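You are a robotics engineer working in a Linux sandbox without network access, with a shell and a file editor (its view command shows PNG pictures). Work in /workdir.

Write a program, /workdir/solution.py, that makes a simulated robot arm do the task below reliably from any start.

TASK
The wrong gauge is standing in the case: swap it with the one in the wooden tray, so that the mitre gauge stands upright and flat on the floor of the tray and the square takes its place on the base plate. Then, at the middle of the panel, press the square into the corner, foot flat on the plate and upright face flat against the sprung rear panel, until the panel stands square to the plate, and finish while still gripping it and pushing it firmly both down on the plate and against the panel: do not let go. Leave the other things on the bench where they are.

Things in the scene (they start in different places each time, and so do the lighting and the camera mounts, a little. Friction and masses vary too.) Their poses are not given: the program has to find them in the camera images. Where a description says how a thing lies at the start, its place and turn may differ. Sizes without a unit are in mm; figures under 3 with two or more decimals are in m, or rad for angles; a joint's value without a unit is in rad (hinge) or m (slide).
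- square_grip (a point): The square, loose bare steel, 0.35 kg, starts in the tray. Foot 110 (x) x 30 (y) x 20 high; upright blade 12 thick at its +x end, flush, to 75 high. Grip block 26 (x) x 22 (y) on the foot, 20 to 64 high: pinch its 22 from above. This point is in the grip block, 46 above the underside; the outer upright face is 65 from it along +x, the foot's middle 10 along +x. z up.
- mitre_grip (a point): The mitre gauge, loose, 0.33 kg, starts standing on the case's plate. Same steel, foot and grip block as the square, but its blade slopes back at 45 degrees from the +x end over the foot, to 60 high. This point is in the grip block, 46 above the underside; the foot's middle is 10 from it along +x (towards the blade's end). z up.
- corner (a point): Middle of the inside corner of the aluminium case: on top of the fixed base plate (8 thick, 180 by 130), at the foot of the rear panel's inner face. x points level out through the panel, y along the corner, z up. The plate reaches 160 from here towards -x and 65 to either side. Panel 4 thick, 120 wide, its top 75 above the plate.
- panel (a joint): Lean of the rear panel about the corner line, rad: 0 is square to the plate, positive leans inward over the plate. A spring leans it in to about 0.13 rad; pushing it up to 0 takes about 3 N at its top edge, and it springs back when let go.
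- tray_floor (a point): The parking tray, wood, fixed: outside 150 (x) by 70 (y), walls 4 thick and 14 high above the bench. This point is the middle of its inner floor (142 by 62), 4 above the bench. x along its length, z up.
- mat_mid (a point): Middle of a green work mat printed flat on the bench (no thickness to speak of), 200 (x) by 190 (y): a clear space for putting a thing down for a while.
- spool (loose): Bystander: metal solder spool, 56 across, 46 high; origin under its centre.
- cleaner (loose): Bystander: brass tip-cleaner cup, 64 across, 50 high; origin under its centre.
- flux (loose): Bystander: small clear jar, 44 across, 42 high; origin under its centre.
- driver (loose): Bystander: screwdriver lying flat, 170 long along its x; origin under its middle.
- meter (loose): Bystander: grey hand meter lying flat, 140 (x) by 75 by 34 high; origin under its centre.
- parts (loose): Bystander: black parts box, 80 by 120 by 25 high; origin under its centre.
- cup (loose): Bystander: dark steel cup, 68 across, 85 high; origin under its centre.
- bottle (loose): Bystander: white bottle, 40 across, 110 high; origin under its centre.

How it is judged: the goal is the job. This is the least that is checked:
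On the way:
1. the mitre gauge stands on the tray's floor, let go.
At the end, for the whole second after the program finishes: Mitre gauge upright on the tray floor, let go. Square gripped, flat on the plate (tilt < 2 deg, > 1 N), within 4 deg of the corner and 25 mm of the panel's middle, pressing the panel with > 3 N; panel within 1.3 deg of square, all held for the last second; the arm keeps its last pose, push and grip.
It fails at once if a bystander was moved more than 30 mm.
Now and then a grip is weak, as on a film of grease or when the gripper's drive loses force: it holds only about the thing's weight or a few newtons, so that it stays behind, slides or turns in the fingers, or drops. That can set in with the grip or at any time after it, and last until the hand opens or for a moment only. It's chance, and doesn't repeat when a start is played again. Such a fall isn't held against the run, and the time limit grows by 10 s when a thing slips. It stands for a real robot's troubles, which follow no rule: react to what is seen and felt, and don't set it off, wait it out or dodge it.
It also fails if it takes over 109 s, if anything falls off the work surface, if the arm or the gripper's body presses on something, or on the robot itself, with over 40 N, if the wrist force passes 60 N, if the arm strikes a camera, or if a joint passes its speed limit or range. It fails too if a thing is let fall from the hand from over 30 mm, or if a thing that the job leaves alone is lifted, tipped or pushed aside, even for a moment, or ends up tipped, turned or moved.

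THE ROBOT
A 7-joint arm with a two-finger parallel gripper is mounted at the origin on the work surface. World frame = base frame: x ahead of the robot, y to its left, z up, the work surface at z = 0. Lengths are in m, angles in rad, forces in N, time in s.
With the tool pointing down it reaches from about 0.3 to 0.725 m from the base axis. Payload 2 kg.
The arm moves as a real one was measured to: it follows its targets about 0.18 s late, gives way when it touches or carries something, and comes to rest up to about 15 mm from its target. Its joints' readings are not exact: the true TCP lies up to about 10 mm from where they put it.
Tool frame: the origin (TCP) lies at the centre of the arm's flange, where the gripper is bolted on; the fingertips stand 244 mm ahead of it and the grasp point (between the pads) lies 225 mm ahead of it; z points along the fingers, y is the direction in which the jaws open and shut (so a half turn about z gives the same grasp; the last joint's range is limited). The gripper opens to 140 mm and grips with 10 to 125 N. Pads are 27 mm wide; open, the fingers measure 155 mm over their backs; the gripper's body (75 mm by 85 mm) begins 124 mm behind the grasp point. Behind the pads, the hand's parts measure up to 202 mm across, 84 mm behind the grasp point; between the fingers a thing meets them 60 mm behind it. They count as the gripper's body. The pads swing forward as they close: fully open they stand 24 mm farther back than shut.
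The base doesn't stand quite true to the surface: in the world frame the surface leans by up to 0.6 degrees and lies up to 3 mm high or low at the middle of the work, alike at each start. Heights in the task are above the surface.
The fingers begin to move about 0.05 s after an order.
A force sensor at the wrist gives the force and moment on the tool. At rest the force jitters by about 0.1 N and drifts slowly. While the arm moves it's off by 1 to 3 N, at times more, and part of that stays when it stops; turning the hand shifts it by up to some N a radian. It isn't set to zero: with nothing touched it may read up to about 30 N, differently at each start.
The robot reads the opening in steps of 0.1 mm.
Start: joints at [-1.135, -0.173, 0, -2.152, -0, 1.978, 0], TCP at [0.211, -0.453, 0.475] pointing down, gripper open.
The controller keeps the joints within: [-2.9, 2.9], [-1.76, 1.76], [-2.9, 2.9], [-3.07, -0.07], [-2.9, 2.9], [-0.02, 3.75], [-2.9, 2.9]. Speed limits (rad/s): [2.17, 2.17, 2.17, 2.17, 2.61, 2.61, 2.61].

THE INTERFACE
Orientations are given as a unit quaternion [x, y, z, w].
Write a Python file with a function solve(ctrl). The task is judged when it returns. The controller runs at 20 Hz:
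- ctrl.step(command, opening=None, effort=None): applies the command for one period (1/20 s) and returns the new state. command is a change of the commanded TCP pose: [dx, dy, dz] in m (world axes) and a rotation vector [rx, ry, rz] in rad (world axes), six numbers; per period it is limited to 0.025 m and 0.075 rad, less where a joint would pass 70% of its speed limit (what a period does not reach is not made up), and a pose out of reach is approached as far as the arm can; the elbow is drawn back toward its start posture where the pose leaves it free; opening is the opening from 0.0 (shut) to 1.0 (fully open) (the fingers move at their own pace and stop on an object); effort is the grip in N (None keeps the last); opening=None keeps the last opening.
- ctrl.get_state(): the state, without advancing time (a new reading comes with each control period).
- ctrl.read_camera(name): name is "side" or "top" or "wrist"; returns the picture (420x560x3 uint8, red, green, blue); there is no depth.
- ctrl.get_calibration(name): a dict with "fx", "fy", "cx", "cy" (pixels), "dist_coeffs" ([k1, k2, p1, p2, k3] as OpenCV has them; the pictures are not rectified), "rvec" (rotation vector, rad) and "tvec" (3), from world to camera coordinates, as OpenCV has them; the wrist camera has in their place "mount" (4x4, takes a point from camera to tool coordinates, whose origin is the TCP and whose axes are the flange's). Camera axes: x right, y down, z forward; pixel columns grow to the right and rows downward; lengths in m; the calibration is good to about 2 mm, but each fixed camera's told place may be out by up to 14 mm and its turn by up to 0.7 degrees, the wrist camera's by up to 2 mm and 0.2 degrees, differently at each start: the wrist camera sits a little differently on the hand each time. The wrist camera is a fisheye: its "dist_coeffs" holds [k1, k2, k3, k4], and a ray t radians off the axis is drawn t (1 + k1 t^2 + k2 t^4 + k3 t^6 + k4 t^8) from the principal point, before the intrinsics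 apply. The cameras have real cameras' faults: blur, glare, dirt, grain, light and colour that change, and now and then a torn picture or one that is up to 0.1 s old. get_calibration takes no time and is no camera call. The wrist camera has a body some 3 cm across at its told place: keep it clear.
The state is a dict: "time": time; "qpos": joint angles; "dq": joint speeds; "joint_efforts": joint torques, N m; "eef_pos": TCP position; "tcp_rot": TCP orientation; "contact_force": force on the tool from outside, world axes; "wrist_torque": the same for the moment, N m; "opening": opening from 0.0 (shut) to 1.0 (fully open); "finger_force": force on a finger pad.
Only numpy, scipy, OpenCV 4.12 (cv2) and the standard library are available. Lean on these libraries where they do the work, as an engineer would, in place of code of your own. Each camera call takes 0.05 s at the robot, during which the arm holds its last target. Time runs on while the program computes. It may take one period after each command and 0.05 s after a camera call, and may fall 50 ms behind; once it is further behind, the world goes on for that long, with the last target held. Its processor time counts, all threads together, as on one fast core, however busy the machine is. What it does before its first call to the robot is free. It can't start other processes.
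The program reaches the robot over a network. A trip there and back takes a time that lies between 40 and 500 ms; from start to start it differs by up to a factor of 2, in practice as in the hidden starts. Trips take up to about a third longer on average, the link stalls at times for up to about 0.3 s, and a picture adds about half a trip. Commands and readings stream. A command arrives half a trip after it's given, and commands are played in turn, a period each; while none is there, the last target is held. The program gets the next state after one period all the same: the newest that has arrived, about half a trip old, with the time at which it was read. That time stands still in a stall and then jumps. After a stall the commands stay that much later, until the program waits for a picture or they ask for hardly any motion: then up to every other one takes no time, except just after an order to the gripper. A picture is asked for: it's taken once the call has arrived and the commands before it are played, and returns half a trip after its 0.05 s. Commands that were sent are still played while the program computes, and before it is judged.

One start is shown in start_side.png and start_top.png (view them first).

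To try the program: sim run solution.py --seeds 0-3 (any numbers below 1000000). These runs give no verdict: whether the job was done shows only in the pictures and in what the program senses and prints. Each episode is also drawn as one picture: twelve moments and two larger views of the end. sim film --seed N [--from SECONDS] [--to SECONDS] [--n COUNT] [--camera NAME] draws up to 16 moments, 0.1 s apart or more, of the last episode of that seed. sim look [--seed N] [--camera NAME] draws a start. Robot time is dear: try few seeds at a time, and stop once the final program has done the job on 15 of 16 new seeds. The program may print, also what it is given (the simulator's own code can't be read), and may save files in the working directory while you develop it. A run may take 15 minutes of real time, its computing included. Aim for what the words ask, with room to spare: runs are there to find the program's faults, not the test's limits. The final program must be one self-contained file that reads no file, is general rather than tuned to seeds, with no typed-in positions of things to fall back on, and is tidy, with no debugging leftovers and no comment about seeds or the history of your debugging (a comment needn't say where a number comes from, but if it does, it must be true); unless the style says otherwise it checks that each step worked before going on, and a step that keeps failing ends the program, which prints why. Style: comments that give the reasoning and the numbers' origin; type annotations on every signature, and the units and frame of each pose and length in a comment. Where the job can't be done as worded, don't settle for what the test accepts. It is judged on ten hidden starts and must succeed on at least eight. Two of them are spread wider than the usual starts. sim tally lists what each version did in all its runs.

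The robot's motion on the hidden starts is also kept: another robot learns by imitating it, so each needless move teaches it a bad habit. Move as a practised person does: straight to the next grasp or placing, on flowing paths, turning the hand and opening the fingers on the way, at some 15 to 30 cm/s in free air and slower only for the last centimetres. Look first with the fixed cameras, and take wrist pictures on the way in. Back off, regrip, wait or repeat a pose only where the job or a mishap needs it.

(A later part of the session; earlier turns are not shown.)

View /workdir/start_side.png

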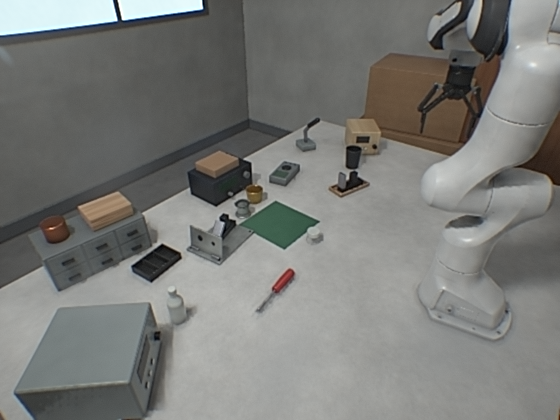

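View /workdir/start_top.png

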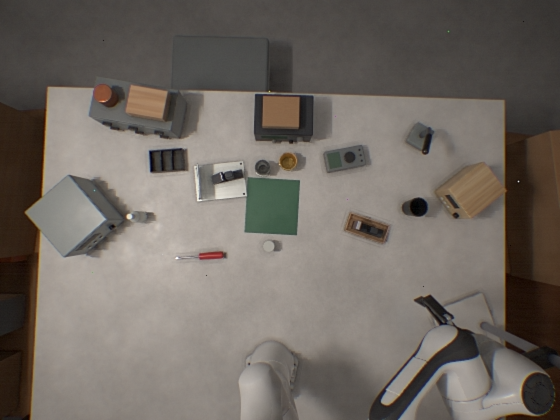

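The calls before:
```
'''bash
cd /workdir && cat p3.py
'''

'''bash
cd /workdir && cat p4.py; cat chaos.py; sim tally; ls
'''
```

```text


# -------------------------------------------------------------------------------- arm
PERIOD = 0.05  # s
FULL_OPENING = 0.140  # m
# The hand frame, in the tool frame: at the grasp point, z up the fingers, y along the jaws.
HAND = np.array([[-1.0, 0, 0, 0], [0, 1, 0, 0], [0, 0, -1, 0.225], [0, 0, 0, 1]])
SPEED, ACCELERATION, TURN_RATE = 0.27, 0.6, 0.9  # m/s, m/s^2 and rad/s in free air
CREEP = 0.02  # m/s, when feeling for a contact
ALL_AXES, NO_AXES, ALL_BUT_Z = np.ones(6), np.zeros(6), np.array([1, 1, 0, 1, 1, 1])


def wrist_angle(hand: Array) -> float:
    """About where the last joint stands (rad) when the upright hand has this world pose."""
    return float((np.arctan2(hand[1, 3], hand[0, 3]) - heading(hand)) % (2 * np.pi) - np.pi)


def flowing(poses: Sequence[Array], radius: float = 0.05, creep_on: bool = False) -> list[Array]:
    """Hand poses, one a period, along legs between world poses, the corners rounded over radius (m).

    The move ends at rest, or with creep_on runs along the whole last leg at creeping speed."""
    corners = np.array([gap(poses[0], p) for p in poses])
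    for corner, p in zip(corners, poses):
        # Turn the long way round where the short way leads through the last joint's stop.
        swing = np.arctan2(p[1, 3], p[0, 3]) - np.arctan2(poses[0][1, 3], poses[0][0, 3])
        if abs(swing - wrist_angle(p) + wrist_angle(poses[0]) - corner[5]) > np.pi:
            corner[3:] *= 1 - 2 * np.pi / np.linalg.norm(corner[3:])
    legs = np.diff(corners, axis=0)
    lengths = np.linalg.norm(legs[:, :3], axis=1) + 1e-9
    share = np.linspace(0, 1, 20)[:, None]
    line = [corners[:1]]
    for i in range(1, len(legs)):
        before = legs[i - 1] * min(radius / lengths[i - 1], 1.0 if i == 1 else 0.5)
        after = legs[i] * min(radius / lengths[i], 1.0 if i == len(legs) - 1 else 0.5)
        line.append(corners[i] - (1 - share) ** 2 * before + share ** 2 * after)
    line = np.vstack(line + [corners[-1:]])
    # Turns count as length, so that one speed limit covers both.
    shifts, turns = np.linalg.norm(np.diff(line, axis=0).reshape(-1, 2, 3), axis=2).T
    run = np.r_[0, np.cumsum(np.maximum(shifts, turns * SPEED / TURN_RATE) + 1e-6)]
    grid, cell = np.linspace(0, run[-1], 200, retstep=True)
    line = make_interp_spline(run, line, k=1)(grid)
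    direction = gaussian_filter1d(np.gradient(line[:, :3], cell, axis=0), 3, axis=0)
    bend = np.linalg.norm(np.gradient(direction, cell, axis=0), axis=1)
    limit = np.minimum(SPEED, np.sqrt(1.5 * ACCELERATION / (bend + 1e-9)))
    limit[0] = limit[-1] = 0
    if creep_on:
        # Ease into the creep, so that meeting something a little early is still gentle.
        limit = np.minimum(limit, CREEP + 4 * (run[-1] - lengths[-1] - grid).clip(min=0))
    speed = np.sqrt(np.min(limit ** 2 + 2 * ACCELERATION * np.abs(grid[:, None] - grid), axis=1))
    clock = np.r_[0, np.cumsum(2 * cell / (speed[1:] + speed[:-1]))]
    ticks = np.arange(-2, clock[-1] / PERIOD + 3) * PERIOD
    path = uniform_filter1d(make_interp_spline(clock, line, k=1)(ticks.clip(0, clock[-1])), 5, axis=0, mode="nearest")
    return [nudged(poses[0], offset) for offset in path[1:]]


def jacobian(links: Sequence[Array], point: Array) -> Array:
    """World velocity of a point (m, world) and spin of the last given link, per joint speed."""
    frames = np.array(links)
    out = np.zeros((6, 7))
    out[:, :len(links)] = np.c_[np.cross(frames[:, :3, 2], point - frames[:, :3, 3]), frames[:, :3, 2]].T
    return out


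class Arm:
    """Leads the hand along wanted poses, making up for the arm's lag, friction and give.

    The fingertips yield some 4 mm a newton, and the readings come too late for stiff feedback.
    So the command is offset by what a spring-and-damper model says the arm will yield, and a
    slow trim takes out the rest. The model's numbers were fitted to logged moves."""
    JOINT_STIFFNESS = np.array([40, 30, 50, 25, 35, 25, 10])  # N m/rad
    JOINT_DAMPING = np.array([6.3, 6.5, 5.6, 6.2, 3.2, 2.3, 1.4])  # N m s/rad
    JOINT_FRICTION = np.array([0.44, 0.8, 0.5, 1.39, 0.98, 0.64, 0.48])  # N m
    JOINT_INERTIA = np.array([0.59, 0.7, 0.31, 0.26, 0.12, 0.11, 0.09])  # kg m^2
    FLANGE_STIFFNESS = np.repeat([400, 15], 3)  # N/m and N m/rad
    FLANGE_DAMPING = np.repeat([47, 2.3], 3)  # N s/m and N m s/rad
    WRIST_MASS, FLANGE_MASS = 2.4, 1.8  # kg
    ELBOW_PULL = 0.04  # share of joint 3's angle that the controller takes back each period
    TRIM_GAIN = 0.08  # share of the error taken into the trim each period; more rings, given the link's delay
    SENSOR = np.array([0, 0, 0.332])  # m, hand frame: test pushes put the moments' origin 107 mm behind the flange
    TRIM_LIMIT = np.repeat([0.015, 0.05], 3)  # m and rad

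    def __init__(self, ctrl: Any) -> None:
        self.ctrl = ctrl
        self.state = ctrl.get_state()
        self.joint_zeros = np.zeros(7)  # rad, what the readings lack
        self.posture = self.state["qpos"].copy()  # rad, the joints at the wanted pose
        self.rates = np.zeros(7)  # rad/s, of the posture
        self.sent = self.hand()  # world pose of the hand frame, as commanded so far
        self.recent = deque([self.sent] * 10, maxlen=10)  # wanted poses; a reading answers to one of these
        self.trim = np.zeros(6)  # m and rad, world axes
        self.load = np.zeros(6)  # N and N m expected on the hand at the grasp point, world axes
        self.tare = np.zeros(6)
        self.wrenches = deque([self.raw_wrench()], maxlen=4)

    @property
    def wanted(self) -> Array:
        """The latest wanted world pose of the hand frame."""
        return self.recent[-1]

    def hand(self) -> Array:
        """World pose of the hand frame, by the newest reading."""
        return link_poses(self.state["qpos"] + self.joint_zeros)[-1] @ HAND

    def opening(self) -> float:
        """Gap between the pads, m."""
        return self.state["opening"] * FULL_OPENING

    def set_joint_zeros(self, zeros: Array) -> None:
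        """Take better joint zeros (rad) into use without moving."""
        before, self.joint_zeros = self.hand(), zeros.copy()
        change = gap(before, self.hand())
        self.sent = nudged(self.sent, change)
        self.restart(nudged(self.wanted, change))

    def restart(self, wanted: Array) -> None:
        """Go on from rest at this world pose, as if it had been wanted all along."""
        self.recent.extend([wanted] * self.recent.maxlen)
        self.rates = np.zeros(7)

    def raw_wrench(self) -> Array:
        """Force (N) and moment (N m) at the sensor as read, world axes."""
        return np.r_[self.state["contact_force"], self.state["wrist_torque"]]

    def wrench(self, point: Array) -> Array:
        """Force (N) and moment (N m) about a world point (m), beyond the tare, lightly smoothed; world axes."""
        force, moment = np.split(np.mean(list(self.wrenches)[-2:], axis=0) - self.tare, 2)
        return np.r_[force, moment + np.cross(apply(self.hand(), self.SENSOR) - point, force)]

    def error(self) -> Array:
        """From the hand to where it is wanted: m and rad, world axes."""
        return gap(self.hand(), self.wanted)

    def give(self, wanted: Array) -> Array:
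        """How far (m and rad, world axes) the hand would fall short on moving on to this world pose."""
        links = link_poses(self.posture)
        hand = links[-1] @ HAND
        at_hand, at_flange = jacobian(links, hand[:3, 3]), jacobian(links, links[-1][:3, 3])
        at_wrist = jacobian(links[:4], links[4][:3, 3])[:3]
        inverse = np.linalg.pinv(at_hand, rcond=0.01)
        drift = -(np.eye(7) - inverse @ at_hand)[:, 2] * self.ELBOW_PULL * self.posture[2]
        rates = (inverse @ gap(self.wanted, wanted) + drift) / PERIOD
        self.posture += inverse @ gap(hand, wanted) + drift
        stiffness = np.diag(self.JOINT_STIFFNESS) + at_flange.T * self.FLANGE_STIFFNESS @ at_flange
        damping = np.diag(self.JOINT_DAMPING) + at_flange.T * self.FLANGE_DAMPING @ at_flange
        inertia = (np.diag(self.JOINT_INERTIA) + self.WRIST_MASS * at_wrist.T @ at_wrist
                   + self.FLANGE_MASS * at_flange[:3].T @ at_flange[:3])
        mean = (rates + self.rates) / 2
        torque = (inertia @ (rates - self.rates) / PERIOD + damping @ mean
                  + 0.95 * self.JOINT_FRICTION * np.tanh(mean / 0.01) - at_hand.T @ self.load)
        self.rates = rates
        return at_hand @ np.linalg.solve(stiffness, torque)

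    def step(self, wanted: Array, opening: float | None = None, effort: float | None = None,
             trimmed: Array = ALL_AXES) -> None:
        """One period towards a world hand pose; opening in m, effort in N.

        trimmed: the world axes on which errors are corrected; one in contact must not be."""
        # Speed and acceleration are known for the pose before the newest, so that one is sent.
        target = nudged(self.wanted, self.trim + self.give(wanted))
        flange = self.sent @ inv(HAND)
        command = gap(flange, target @ inv(HAND))
        # Stay inside the controller's limits, since what it cuts off is lost without notice.
        command /= max(1.0, np.linalg.norm(command[:3]) / 0.024, np.linalg.norm(command[3:]) / 0.065)
        self.sent = nudged(flange, command) @ HAND
        self.recent.append(wanted)
        last = self.state["time"]
        self.state = self.ctrl.step(command, None if opening is None else opening / FULL_OPENING, effort)
        if self.state["time"] > last:  # in a stall the same reading comes again
            self.wrenches.append(self.raw_wrench())
            # The delay varies, so only the distance from the recent stretch of path counts as error,
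            # and less so at speed, where it says little about the error at rest.
            hand = self.hand()
            first, stretch = gap(hand, self.recent[0]), gap(self.recent[0], self.recent[-4])
            scaled = stretch * np.repeat([1, 0.1], 3)
            error = first + stretch * np.clip(-first @ scaled / (stretch @ scaled + 1e-12), 0, 1)
            travel = np.linalg.norm(gap(self.recent[0], wanted) * np.repeat([1, 0.3], 3))
            self.trim += self.TRIM_GAIN / (1 + (travel / 0.03) ** 2) * trimmed * error
            self.trim = self.trim.clip(-self.TRIM_LIMIT, self.TRIM_LIMIT)
        TRACE.append((self.state, self.hand(), wanted, self.sent, self.trim.copy(), self.tare.copy(), PHASE[0]))

    def brake(self) -> None:
        """Come smoothly to rest from whatever move is under way."""
        motion = gap(self.recent[-2], self.wanted)
        periods = int(np.linalg.norm(motion[:3]) / PERIOD ** 2 / (2 * ACCELERATION)) + 1
        for share in np.linspace(1, 0, periods + 1)[1:]:
            self.step(nudged(self.wanted, share * motion), trimmed=NO_AXES)

    def yield_to_contact(self) -> None:
        """Stop pushing on: take the hand's present place as the wanted one."""
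        wanted = self.wanted.copy()
        wanted[:3, 3] = self.hand()[:3, 3]
        self.restart(wanted)

    def picture(self, camera: str) -> Array:
        """A picture from a fixed camera; the readings have caught up by the time it arrives."""
        image = self.ctrl.read_camera(camera)
        self.state = self.ctrl.get_state()
        self.restart(self.wanted)
        PICS.append((camera, self.state, image))
        return image


TRACE=[];PICS=[];PHASE=['']
```

```text


# -------------------------------------------------------------------------------- job
WEIGHT = {"square": 3.4, "mitre": 3.2}  # N
OTHER = {"square": "mitre", "mitre": "square"}
BALANCE = {"square": 16 * MM, "mitre": 14 * MM}  # centre of mass ahead of the grip point, from the shapes
# Grasp point in the gauge's frame. The mitre's wider blade ends close to the block, so its grasp keeps back.
GRASP = {"square": pose(0, 0, 48 * MM), "mitre": pose(-7 * MM, 0, 48 * MM)}
FOOT_MIDDLE, TOE = pose(10 * MM), pose(65 * MM)  # in the gauge's frame, on its underside
HALF_TURN = pose(yaw=np.pi)
# How a fallen gauge may rest: its pose relative to a standing one in the same place.
ATTITUDES = {"upright": np.eye(4), "on its toe": twist(np.array([-0.02, 0, 0.065, 0, np.pi / 2, 0])),
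             "on its left": twist(np.array([0, -0.01, 0.015, -np.pi / 2, 0, 0])),
             "on its right": twist(np.array([0, 0.01, 0.015, np.pi / 2, 0, 0]))}
OPEN = 62 * MM  # 16 mm of room on each side of a blade
GRIP = 80.0  # N
PINCHED = (17 * MM, 23 * MM)  # opening as read on the 22 mm block; at this grip it reads about 19.5 mm
HOVER = 60 * MM  # above the grasp: the fingertips are then 14 mm over the square's blade
TRAVEL = 0.14  # m, world z of the empty hand's grasp point: the tips clear the panel by 38 mm
BUMP = 13.0  # N: well over a gauge's weight and the sensor's error in motion
STANDOFF = 25 * MM  # from the toe to the corner when the square is set down; the panel overhangs 10 mm of it
PUSH, PRESS = 10.0, 12.0  # N on the panel and down on the plate: firm, and over the sensor's error by far
SPRING = 3.0  # N at the panel's top edge
TRIES = 6  # mishaps after which the job is given up


class Mishap(Exception):
    """A step with a gauge went wrong in a way that another try may mend."""

    def __init__(self, gauge: str, what: str) -> None:
        super().__init__(f"{gauge}: {what}")
        self.gauge = gauge


def raised(t: Array, height: float) -> Array:
    """A world pose moved up by height (m)."""
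    return nudged(t, np.array([0, 0, height, 0, 0, 0]))


def at_height(t: Array, z: float) -> Array:
    """A world pose moved to world z (m)."""
    return raised(t, z - t[2, 3])


def distance_to_segment(points: Array, a: Array, b: Array) -> Array:
    """Distance of points from the segment ab, all in the same units and frame."""
    share = np.clip((points - a) @ (b - a) / ((b - a) @ (b - a) + 1e-12), 0, 1)
    return np.linalg.norm(points - a - share[..., None] * (b - a), axis=-1)


def spine(gauge: Array) -> Array:
    """World x and y (m) of five points along the foot of a gauge with this world pose."""
    return apply(gauge, np.linspace((-0.045, 0, 0), (0.065, 0, 0), 5))[:, :2]


class Job:
    """Square to the mat, mitre to the tray, square into the corner."""

    def __init__(self, ctrl: Any) -> None:
        self.scene = Scene({name: ctrl.get_calibration(name) for name in Scene.CAMERAS})
        self.arm = Arm(ctrl)
        self.moved: dict[str, Array] = {}  # last known world poses of gauges that have left their first place
        self.unseen: set[str] = set()  # gauges that were let go and not yet looked at
        self.parked = False  # whether the square is out of the mitre's way
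        self.holding: str | None = None
        self.held = np.eye(4)  # the gripped gauge in the hand frame
        self.taken_from = np.eye(4)  # world pose of the gauge that was last reached for
        self.shy = 0.0  # m, by which to grip higher and nearer the heel after catching a blade or a foot
        self.headroom = 0.0  # m, added to the carrying height after a bump

    def say(self, x):
        arm=self.arm; PHASE[0]=x
        if VERBOSE: print('%.2f'%arm.state['time'],x,(arm.error()*1000).round(1),round(arm.opening()*1000,1),round(arm.state['finger_force'],1))

    # ---- knowing
    def where(self, name: str) -> Array:
        """World pose of a thing."""
        return self.moved[name] if name in self.moved else self.scene.start_pose(name)

    def standing(self, t: Array) -> Array:
        """The world pose of a gauge that stands flat on whatever lies under the world pose t."""
        middle = (t @ FOOT_MIDDLE)[:3, 3]
        height = 0.0
        for name in ("case", "tray"):
            base = MODELS[name].corners[:8, :2]
            place = apply(inv(self.where(name)), middle)[:2]
            if (base.min(axis=0) < place).all() and (place < base.max(axis=0)).all():
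                height = HEIGHT[name]
        return self.scene.on_bench(*t[:2, 3], heading(t), height)

    def mitre_in_tray(self) -> bool:
        """Whether the mitre is upright with all of its foot 3 mm inside the walls, and so flat on the floor."""
        mitre = inv(self.where("tray")) @ self.where("mitre")
        foot = apply(mitre, MODELS["mitre"].corners[:8])
        return bool(mitre[2, 2] > 0.99 and abs(mitre[2, 3]) < 6 * MM and (np.abs(foot[:, :2]) < (0.068, 0.028)).all())

    def around(self, name: str) -> list[Placed]:
        """What may hide a gauge from a camera."""
        hand = (hand_model(self.arm.opening()), self.arm.hand() @ inv(HAND))
        return [hand, (MODELS["case"], self.where("case")), (MODELS[OTHER[name]], self.where(OTHER[name]))]

    def parking_place(self) -> Array:
        """World pose for the square on the mat: on clear green, and aside from the mitre's way if there is room."""
        plan, mat, yaw = self.scene.plan, self.where("mat"), heading(self.where("case"))
        red, green, blue = cv2.split(cv2.GaussianBlur(plan.image.astype(np.float32), (0, 0), 1.0))
        greenness = (green - (red + blue) / 2) / (green + 25)
        inside = (np.abs((plan.places - mat[:2, 3]) @ mat[:2, :2]) < (0.1, 0.095)).all(axis=2)
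        clear = inside & (greenness > 0.3 * np.median(greenness[inside]))
        room = cv2.distanceTransform(clear.astype(np.uint8), cv2.DIST_L2, 5) * plan.CELL
        cells = np.round(0.045 * np.array([np.cos(yaw), np.sin(yaw)]) / plan.CELL).astype(int)
        ends = np.minimum(*(np.roll(room, sign * cells, axis=(1, 0)) for sign in (1, -1)))
        aside = distance_to_segment(plan.places, self.where("mitre")[:2, 3], self.where("tray")[:2, 3])
        # The open fingers need 60 mm about the middle and the foot 30 mm about its ends; the rest is a bonus.
        merit = (np.minimum(room - 0.06, ends - 0.03).clip(max=0) + 0.1 * aside.clip(max=0.08)
                 - 0.02 * np.linalg.norm(plan.places - mat[:2, 3], axis=2))
        x, y = plan.places[inside][np.argmax(merit[inside])]
        return self.scene.on_bench(x, y, yaw, 0.0) @ inv(FOOT_MIDDLE)

    def glance(self) -> None:
        """One side picture: tie the hand to the camera here, and see that what was let go stands as it was left."""
        arm, scene = self.arm, self.scene
        maps = edge_maps(arm.picture("side"))
        if scene.sight_hand("side", maps, arm.state["qpos"], arm.opening(), 0.02):
            scene.reconcile()
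            arm.set_joint_zeros(scene.values[Scene.JOINTS])
        if VERBOSE or DBG[-1][2]<.7: print('   hand', round(DBG[-1][2],2))
        view = View(scene.camera("side"), maps)
        for name in sorted(self.unseen):
            others = self.around(name)
            if Outline(view, MODELS[name], self.where(name), others).length > 60:  # pixels; less proves nothing
                self.unseen.remove(name)
                at, score = fit([view], MODELS[name], self.where(name), level_span(16 * MM, 0.1), others)
                SEENLOG.append((name,len(PICS)-1,view.camera.at,self.where(name),[o[1] for o in others]))
                print('   seen',name,round(score,2),(gap(np.eye(4),inv(self.where(name))@at)*1000).round(1)[[0,1,5]])
                # One slanting view is good to some 8 mm; within that, the hand that left it knows better.
                if score < SEEN or np.linalg.norm(gap(self.where(name), at)[:3]) > 13 * MM:
                    raise Mishap(name, "does not stand where it was left")

    # ---- moving
    def follow(self, name: str, way: Sequence[Array], opening: float | None = None) -> None:
        """Move the empty hand through world poses, with this opening (m), on an errand for a gauge."""
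        arm = self.arm
        free = arm.raw_wrench()[:3]
        for wanted in flowing([arm.wanted, *way]):
            arm.step(wanted, opening)
            if np.linalg.norm(arm.raw_wrench()[:3] - free) > 1.5 * BUMP:  # free may include some contact
                arm.yield_to_contact()
                raise Mishap(name, "the hand bumped into something")

    def pick(self, name: str, goal: Array) -> None:
        """Go to a gauge and grip it, the way round that also suits its goal (a world pose)."""
        arm = self.arm
        self.say('approach')
        self.taken_from = self.where(name)

        def awkwardness(turn: Array) -> float:
            angles = np.array([wrist_angle(t @ GRASP[name] @ turn) for t in (self.where(name), goal)])
            beyond = (np.abs(angles) - 2.75).clip(min=0).sum()  # the joint's range is 2.9 rad
            return np.abs(np.diff(angles, prepend=wrist_angle(arm.wanted))).sum() + 100 * beyond

        turn = min((np.eye(4), HALF_TURN), key=awkwardness)

        def grasp() -> Array:
            """World pose of the hand, upright even if the gauge lies aslant."""
            place = self.where(name) @ pose(-self.shy, 0, self.shy) @ GRASP[name] @ turn
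            return at_height(self.scene.on_bench(*place[:2, 3], heading(place), 0.0), place[2, 3])

        way = [at_height(grasp(), TRAVEL), raised(grasp(), HOVER)]
        if np.linalg.norm(gap(arm.wanted, grasp())[[0, 1, 5]] * (1, 1, 0.06)) < 0.025 and arm.wanted[2, 3] < TRAVEL:
            way = way[1:]  # already over it
        elif arm.wanted[2, 3] < TRAVEL:
            way.insert(0, at_height(arm.wanted, TRAVEL))
        self.follow(name, way, OPEN)
        self.say('hover')
        self.glance()
        self.follow(name, [raised(grasp(), HOVER / 2), grasp()])
        self.say('close')
        for _ in range(26):
            arm.step(arm.wanted, 0.0, GRIP, NO_AXES)
            if arm.state["finger_force"] > 0.8 * GRIP:
                break
        else:
            raise Mishap(name, f"the grip does not build up ({arm.state['finger_force']:.0f} N)")
        arm.step(arm.wanted, trimmed=NO_AXES)
        self.say('closed')
        if not PINCHED[0] < arm.opening() < PINCHED[1] or arm.error()[2] < -8 * MM:
            self.shy += 4 * MM * (arm.opening() > PINCHED[1])
            raise Mishap(name, f"the fingers did not get its block (opening {arm.opening() / MM:.0f} mm)")
        # The pads centre the gauge and square it to themselves; they leave its pitch and its place along them.
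        self.held = turn @ twist(gap(np.eye(4), inv(arm.hand() @ turn) @ self.where(name)) * (1, 0, 1, 0, 1, 0))
        self.holding, self.shy = name, 0.0

    def check_grip(self, name: str) -> None:
        """Follow the held gauge, and raise a Mishap if it has left the fingers."""
        if self.arm.opening() < PINCHED[0] - 3 * MM:
            self.holding = None
            raise Mishap(name, "slipped out of the fingers")
        self.moved[name] = self.arm.hand() @ self.held

    def carry_height(self, name: str, start: Array, goal: Array) -> float:
        """World z (m) for a gauge's underside between two world poses: no higher than needed, so a fall does less harm."""
        if np.abs(spine(start) - spine(goal)).max() < 0.03:
            return max(start[2, 3], goal[2, 3]) + 0.016 + self.headroom  # a mere correction: over a tray wall at most
        height = 0.072  # over the 50 mm cleaner and the other low things that may stand near the way
        panel = apply(self.where("case"), np.linspace((0, -0.06, 0), (0, 0.06, 0), 7))[:, :2]
        other = spine(self.where(OTHER[name]))
        for points, berth, clear in ((panel, 0.02, 0.114), (other, 0.05, 0.104)):  # their tops are 83 and 75 mm high
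            if min(distance_to_segment(points, a, b).min() for a, b in zip(spine(start)[:4], spine(goal)[:4])) < berth:
                height = max(height, clear)
        return height + self.headroom

    def set_down(self, name: str, goal: Array) -> None:
        """Carry the held gauge to a world pose and lower it until it stands."""
        arm = self.arm
        self.say('carry')
        start, target = arm.wanted, goal @ inv(self.held)
        z = self.carry_height(name, start @ self.held, goal) - self.held[2, 3]
        top = at_height(start, z)
        case = self.where("case")
        toe = apply(inv(case), (start @ self.held @ TOE)[:3, 3])
        if -0.04 < toe[0] < 0.005 and abs(toe[1]) < 0.07:
            top[:3, 3] -= (toe[0] + 0.03) * case[:3, 0] * (toe[0] > -0.03)  # out from under the leaning panel
        way = [start, top, at_height(target, z), raised(target, 0.01), raised(target, -0.03)]
        weight, balance = np.array([0, 0, -WEIGHT[name]]), apply(self.held, np.array([BALANCE[name], 0, 0]))
        heights: deque[tuple[float, float]] = deque(maxlen=4)  # s and m
        readings = [np.r_[arm.raw_wrench(), start[2, 3]]]  # the wrench, and the hand's world z
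        for wanted in flowing(way, creep_on=True):
            arm.load += 0.4 * (np.r_[weight, np.cross(wanted[:3, :3] @ balance, weight)] - arm.load)
            lowering = (np.linalg.norm(wanted[:2, 3] - target[:2, 3]) < 3 * MM
                        and wanted[2, 3] < min(arm.wanted[2, 3], target[2, 3] + 0.045))
            time = arm.state["time"]
            arm.step(wanted, trimmed=ALL_BUT_Z if lowering else ALL_AXES)
            if CHAOS: CHAOS(self,name,wanted,start,target)
            self.check_grip(name)
            if arm.state["time"] == time:
                continue
            if (arm.state["finger_force"] < GRIP / 2 and np.linalg.norm(gap(start, wanted)[:2]) < 0.06
                    and np.linalg.norm(gap(start, target)[:2]) > 0.08):
                # The grip is failing and the gauge has hardly left: better put it back than drop it on the way.
                arm.brake()
                self.put_back(name, start)
            bumped = np.linalg.norm(arm.raw_wrench()[:3] - np.median(readings[-30:], axis=0)[:3]) > BUMP
            heights.append((arm.state["time"], arm.hand()[2, 3]))
            sinking = (heights[0][1] - heights[-1][1]) / (heights[-1][0] - heights[0][0] + 1e-9)
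            # The force reading wanders in motion; a hand that stays behind its order is the surer sign.
            stalled = abs(sinking) < 0.25 * CREEP and arm.error()[2] < -10 * MM
            if lowering: PHASE[0]='lower'
            if (bumped or stalled) and lowering and arm.hand()[2, 3] < target[2, 3] + 0.04:
                break
            if bumped:
                arm.yield_to_contact()
                self.headroom = 0.03
                raise Mishap(name, "bumped into something on the way")
            readings.append(np.r_[arm.raw_wrench(), arm.hand()[2, 3]])
        else:
            raise Mishap(name, "met nothing to stand on")
        # The sensor's zero wanders with each move, so take it from the last slow millimetres in the air.
< truncated lines 258-263 >
... > 7 * MM:
            self.release(name)
            raise Mishap(name, f"touched down {early / MM:+.0f} mm off, so it has slid in the fingers or stands on something")

    def put_back(self, name: str, start: Array) -> None:
        """Take the hand back to the world pose where it gripped, and let go there."""
        arm = self.arm
        way = [arm.wanted, at_height(start, arm.wanted[2, 3]), raised(start, 6 * MM), start]
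        for wanted in flowing(way, creep_on=True):
            arm.step(wanted)
            self.check_grip(name)
        self.release(name)
        raise Mishap(name, "the grip went weak")

    def release(self, name: str) -> None:
        """Open the fingers about a gauge that rests on something."""
        arm = self.arm
        arm.load = np.zeros(6)
        for _ in range(26):
            arm.step(arm.wanted, OPEN, trimmed=NO_AXES)
            if arm.opening() > 32 * MM:
                break
        else:
            raise Failure("the fingers do not open")
        self.say('released')
        self.holding, self.headroom = None, 0.0
        self.moved[name] = self.standing(self.where(name))
        self.unseen.add(name)

    def bring(self, name: str, goal: Array) -> None:
        """Stand a gauge at a world pose, still gripped."""
        if self.holding != name:
            self.pick(name, goal)
        self.set_down(name, goal)

    def press(self) -> None:
        """Slide the standing square into the corner, then lean on it until it sits firm and flat.

        The panel comes first, while the foot bears lightly: pressed down, it would stick short of the corner."""
        arm, case = self.arm, self.where("case")
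        out, along, up = case[:3, :3].T
        start, carried = arm.wanted, arm.load.copy()
        way = -apply(inv(case), (start @ self.held @ TOE)[:3, 3])[0]

        def reaction(push: float, bear: float) -> Array:
            """World wrench at the grasp point when the square bears on the panel and the plate (N)."""
            spring = min(push, SPRING)
            forces = np.array([-spring * out, (spring - push) * out, bear * up])
            places = apply(self.held, np.array([(0.065, 0, 0.075), (0.065, 0, 0), (0.01, 0, 0)])) @ start[:3, :3].T
            return np.r_[forces.sum(axis=0), np.cross(places, forces).sum(axis=0)]

        self.say('slide')
        aim = np.array([PUSH, PRESS + WEIGHT["square"]])
        extra, pitch, steady = np.zeros(2), 0.0, 0  # what feedback adds to the forces (N) and the pitch (rad)
        for t in np.arange(0, 7, PERIOD):
            slid = (1 - np.cos(np.pi * min(t / 0.9, 1))) / 2
            plan = np.array([np.interp(t, (0.4, 0.8, 1.2), (0, SPRING, aim[0])), np.interp(t, (1.45, 1.95), (1.0, aim[1]))])
            arm.load = carried + reaction(*(plan + extra))
            pivot = nudged(start @ self.held @ TOE, np.r_[out * way * slid, pitch * along])
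            time = arm.state["time"]
            # Once the foot bears, the plate sets the hand's tilt and the panel its heading.
            arm.step(pivot @ inv(self.held @ TOE), trimmed=np.repeat([0, t < 1.7], 3))
            if CHAOS: CHAOS(self,'press',t,None,None)
            self.check_grip("square")
            square = self.where("square")
            wrench = arm.wrench((square @ FOOT_MIDDLE)[:3, 3])
            felt = np.array([-wrench[:3] @ out, wrench[:3] @ up])
            # Less the spring's share, the moment tells how far (m) ahead of its middle the foot bears.
            bears_at = -(wrench[3:] @ along + SPRING * 0.075) / max(felt[1], 5.0)
            toe = apply(inv(case), (square @ TOE)[:3, 3])
            sunk = (start[:3, 3] - arm.hand()[:3, 3]) @ up
            if (VERBOSE and round(t*20)%3==0) or steady==7: print('    %.2f'%t, felt.round(1), round(bears_at*1000), extra.round(2), round(pitch*1000,1),(gap(np.eye(4), inv(case) @ square @ TOE) * 1000).round(1), round(sunk*1000,1), round(wrench[:3]@along,1))
            if toe[0] > 10 * MM or sunk > 5 * MM or abs(pitch) > 0.07:
                trouble = "gives way in the fingers"
                break
            if t < 2.3 or arm.state["time"] == time:  # the readings show the full load only by then
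                continue
            short = aim - felt
            extra = (extra + 0.1 * (short - short.clip(-1.5, 1.5))).clip(-5, 7)
            # Bearing at the toe or the heel, 55 mm out, it may be tipped: rock it until the load moves inward.
            if ROCK: pitch += PERIOD*.025*(-1 if t<3.7 else 1); continue
            pitch -= PERIOD * np.clip(1.2 * (bears_at - np.clip(bears_at, -0.025, 0.025)), -0.03, 0.03)
            good = ((np.abs(short) < (3, 5)).all() and abs(bears_at) < 0.04 and toe[0] > -10 * MM
                    and arm.state["finger_force"] > GRIP / 2)
            steady = steady + 1 if good else 0
            if steady >= 8:
                print(f"done: the square presses the panel with {felt[0]:.0f} N and the plate with {felt[1]:.0f} N")
                return
        else:
            trouble = "does not settle firm and flat in the corner"
        # Ease off and draw back before letting go, or the panel would fling the square back.
        arm.load = carried
        arm.yield_to_contact()
        for wanted in flowing([arm.wanted, nudged(start, np.r_[out * (way + toe[0].clip(min=0) - 0.02), 0, 0, 0])]):
            arm.step(wanted, trimmed=NO_AXES)
        self.moved["square"] = case @ pose(-0.02) @ inv(TOE)
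        self.release("square")
        raise Mishap("square", trouble)

    # ---- mending
    def find_again(self, name: str) -> None:
        """Find a gauge that is not where it should be, starting from its last known place."""
        arm, scene, model = self.arm, self.scene, MODELS[name]
        self.say('find')
        last = self.where(name)
        arm.brake()
        arm.load = np.zeros(6)
        self.unseen.discard(name)
        if arm.wanted[2, 3] < 0.1:
            self.follow(name, [at_height(arm.wanted, 0.115)], OPEN)
        # Mostly it stands about where it left the hand, and the side camera shows that at once.
        view, others = View(scene.camera("side"), edge_maps(arm.picture("side"))), self.around(name)
        at, score = fit([view], model, self.standing(last), level_span(0.025, 0.25), others)
        print('   quick',round(score,2),round(Outline(view, model, at, others).length),(gap(self.standing(last),at)*1000).round(1))
        if score > 0.7 and Outline(view, model, at, others).length > 100 and abs(gap(at, self.standing(at))[2]) < 2 * MM:
            self.moved[name] = at
            return
        # Draw in towards the base: from there the arm hides the bench from neither camera.
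        clear = at_height(arm.wanted, 0.18)
        clear[:2, 3] *= 0.33 / np.linalg.norm(clear[:2, 3])
        self.follow(name, [at_height(arm.wanted, max(TRAVEL, arm.wanted[2, 3])), clear], OPEN)
        for _ in range(2):
            images = {camera: arm.picture(camera) for camera in Scene.CAMERAS}
            SEARCHES.append((name,last,dict(self.moved),self.taken_from))
            at, score = self.search(name, images, last)
            print('   search',round(score,2),(gap(self.standing(last),at)*1000).round(1),at[2].round(2))
            if score > SEEN:
                self.moved[name] = at
                if at[2, 2] < 0.8:
                    raise Failure(f"the {name} has fallen over")
                return
        raise Failure(f"the {name} is nowhere to be seen")

    def new_edges(self, name: str, camera: str, image: Array) -> list[Array]:
        """Edge maps for finding a gauge again: without what was there at the start, and without the other gauge."""
        scene = self.scene
        fixed = outside(scene.camera(camera), image.shape, [(MODELS[gauge], scene.start_pose(gauge)) for gauge in WEIGHT])
        free = outside(scene.camera(camera), image.shape, [(MODELS[OTHER[name]], self.where(OTHER[name]))])
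        return [(now - 0.7 * fixed * first) * (0.3 + 0.7 * free) for now, first in zip(edge_maps(image), scene.first_maps[camera])]

    def search(self, name: str, images: dict[str, Array], last: Array) -> tuple[Array, float]:
        """World pose and score of a gauge that stands or lies somewhere near the world pose last."""
        scene, others = self.scene, self.around(name)
        maps = {camera: self.new_edges(name, camera, image) for camera, image in images.items()}
        plan = PlanView(images["top"], scene.camera("top"))
        # Where the picture has changed since the start, or where the gauge stood then.
        change = np.log((plan.image + 25.0) / (scene.plan.image + 25.0))
        change = np.linalg.norm(cv2.GaussianBlur(change - np.median(change, axis=(0, 1)), (0, 0), 1.5), axis=2)
        change = cv2.GaussianBlur(change.clip(max=0.5), (0, 0), 4) / 0.5
        change[np.linalg.norm(plan.places - scene.start_pose(name)[:2, 3], axis=2) < 0.04] = 1
        plan.open &= distance_to_segment(plan.places, self.taken_from[:2, 3], last[:2, 3]) < 0.15
        plan.open &= distance_to_segment(plan.places, *spine(others[-1][1])[[0, -1]]) > 0.026
        bars = plan.rectangles((0.1, 0.028), DARK) + 0.5 * plan.rectangles((0.1, 0.028), PLAIN)
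        places = [pose(x, y, 0, yaw) for x, y, yaw in plan.peaks(bars * change, 7)]
        guesses = [self.standing(place @ turn @ inv(FOOT_MIDDLE)) @ attitude
                   for place in places for turn in (np.eye(4), HALF_TURN) for attitude in ATTITUDES.values()]
        flat = scene.best_of(name, maps, guesses + [self.standing(last)], level_span(0.025, 0.3), others)
        # It may have come to rest on an edge of the tray or the plate.
        aslant = scene.best_of(name, maps, [flat[0]], np.array([4 * MM, 4 * MM, 6 * MM, 0.15, 0.15, 0.05]), others)
        return aslant if aslant[1] > flat[1] + 0.08 else flat

    def run(self) -> None:
        """Do the job, taking up again after each mishap from how things then stand."""
        arm, scene = self.arm, self.scene
        scene.survey({name: arm.picture(name) for name in Scene.CAMERAS}, arm.state["qpos"], arm.opening())
        arm.set_joint_zeros(scene.values[Scene.JOINTS])
        park = self.parking_place()
        lost = None
        for _ in range(TRIES):
            try:
                if lost:
                    self.find_again(lost)
                    if lost == "square":
                        self.parked = all(distance_to_segment(spine(self.where("square")), *spine(t)[[0, -1]]).min() > 0.08
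                                          for t in (self.where("tray") @ inv(FOOT_MIDDLE), self.where("mitre")))
                if self.holding == "mitre" or not self.mitre_in_tray():
                    if not self.parked:
                        self.bring("square", park)
                        self.release("square")
                        self.parked = True
                    tray = self.where("tray")
                    turn = np.eye(4) if tray[:3, 0] @ self.where("mitre")[:3, 0] > 0 else HALF_TURN
                    self.bring("mitre", tray @ turn @ inv(FOOT_MIDDLE))
                    self.release("mitre")
                self.bring("square", self.where("case") @ pose(-STANDOFF) @ inv(TOE))
                self.press()
                return
            except Mishap as mishap:
                print(f"at {arm.state['time']:.1f} s, {mishap}")
                lost = None if self.holding else mishap.gauge
        raise Failure(f"{TRIES} tries have gone wrong")

ROCK=False;SEENLOG=[];SEARCHES=[];VERBOSE=False;CHAOS=None
def solve(ctrl: Any) -> None:
    np.set_printoptions(suppress=True,linewidth=200)
    job=Job(ctrl)
    try:
        job.run()
    except Failure as why:
        print("stopped:", why)
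    finally:
        import pickle,time
        job.scene.sightings=[]
        pickle.dump((TRACE,PICS,dict(cal={n:ctrl.get_calibration(n) for n in ('top','side','wrist')},values=job.scene.values,names=job.scene.names,moved=job.moved,seen=SEENLOG,searches=SEARCHES)),open('data/run_%d.pkl'%time.time_ns(),'wb'))

import random
_solve=solve
TRIES=9
def solve(ctrl):
    global CHAOS
    st=dict(n=0,left=0,frac=None,done=None); rnd=random.Random()
    class W:
        def __getattr__(s,k): return getattr(ctrl,k)
        def step(s,c,o=None,e=None):
            if o is not None and o>0: st['left']=0
            if st['left']>0:
                st['left']-=1; o=st['o']/140 if st['left'] else 0.0
            r=dict(ctrl.step(c,o,e))
            return r
    def chaos(job,name,wanted,start,target):
        if name=='press' or st['n']>=NDROP or st['done'] is start: return
        if st['frac'] is None: st['frac']=rnd.uniform(*FRAC); st['skip']=start if rnd.random()<SKIP else None
        if st['skip'] is start: return
        d=np.linalg.norm(gap(start,target)[:2])
        if d>.08 and np.linalg.norm(gap(start,wanted)[:2])>st['frac']*d:
            st.update(n=st['n']+1,left=rnd.choice(DUR),o=rnd.uniform(*OP),done=start); print('CHAOS',name,'%.1f frac %.2f z %.3f'%(job.arm.state['time'],st['frac'],wanted[2,3]),st['left'],round(st['o'],2)); st['frac']=None
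    CHAOS=chaos
    _solve(W())
NDROP=3;FRAC=(.3,.95);DUR=(10,);OP=(21.8,22.1);SKIP=.4
version 1, probe.py: 2 runs, on seeds 0-1; peak wrist force 0 N, highest fall 0 mm, largest shift of a thing to be left alone 0 mm
version 2, ex1.py: 1 runs, on seeds 1; peak wrist force 1 N, highest fall 0 mm, largest shift of a thing to be left alone 0 mm
version 3, probe.py: 80 runs, on seeds 0-79; peak wrist force 0 N, highest fall 0 mm, largest shift of a thing to be left alone 0 mm
version 4, ex2.py: 1 runs, on seeds 23; peak wrist force 2 N, highest fall 0 mm, largest shift of a thing to be left alone 0 mm
version 5, dev.py: 1 runs, on seeds 10; peak wrist force 44 N, highest fall 0 mm, largest shift of a thing to be left alone 0 mm
version 6, dev.py: 1 runs, on seeds 10; peak wrist force 19 N, highest fall 0 mm, largest shift of a thing to be left alone 0 mm
version 7, ex3.py: 1 runs, on seeds 10; peak wrist force 26 N, highest fall 0 mm, largest shift of a thing to be left alone 0 mm
version 8, dev.py: 4 runs, on seeds 0-3; peak wrist force 19 N, highest fall 0 mm, largest shift of a thing to be left alone 0 mm
version 9, ex4.py: 1 runs, on seeds 2; peak wrist force 19 N, highest fall 0 mm, largest shift of a thing to be left alone 0 mm
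version 10, dev.py: 8 runs, on seeds 4-11; peak wrist force 20 N, highest fall 0 mm, largest shift of a thing to be left alone 0 mm
version 11, ex5.py: 4 runs, on seeds 12-15; peak wrist force 24 N, highest fall 69 mm, largest shift of a thing to be left alone 0 mm
The program as it stands hasn't run.
chaos.py
data
dev.py
drops
dv.py
dyn.py
ex1.py
ex2.py
ex3.py
ex4.py
ex5.py
fake.py
id0.py
id1.py
id2.py
kin.py
looks
m0.png
m1.png
old
p1.py
p2.py
p3.py
p4.py
pics
pr.py
probe.py
start_side.png
start_top.png
t1.py
t2.py
t3.py
t5.py
t6.py
t7.py
t8.py
tr.py
v.png
v0.png
v1.png
v2.png
```

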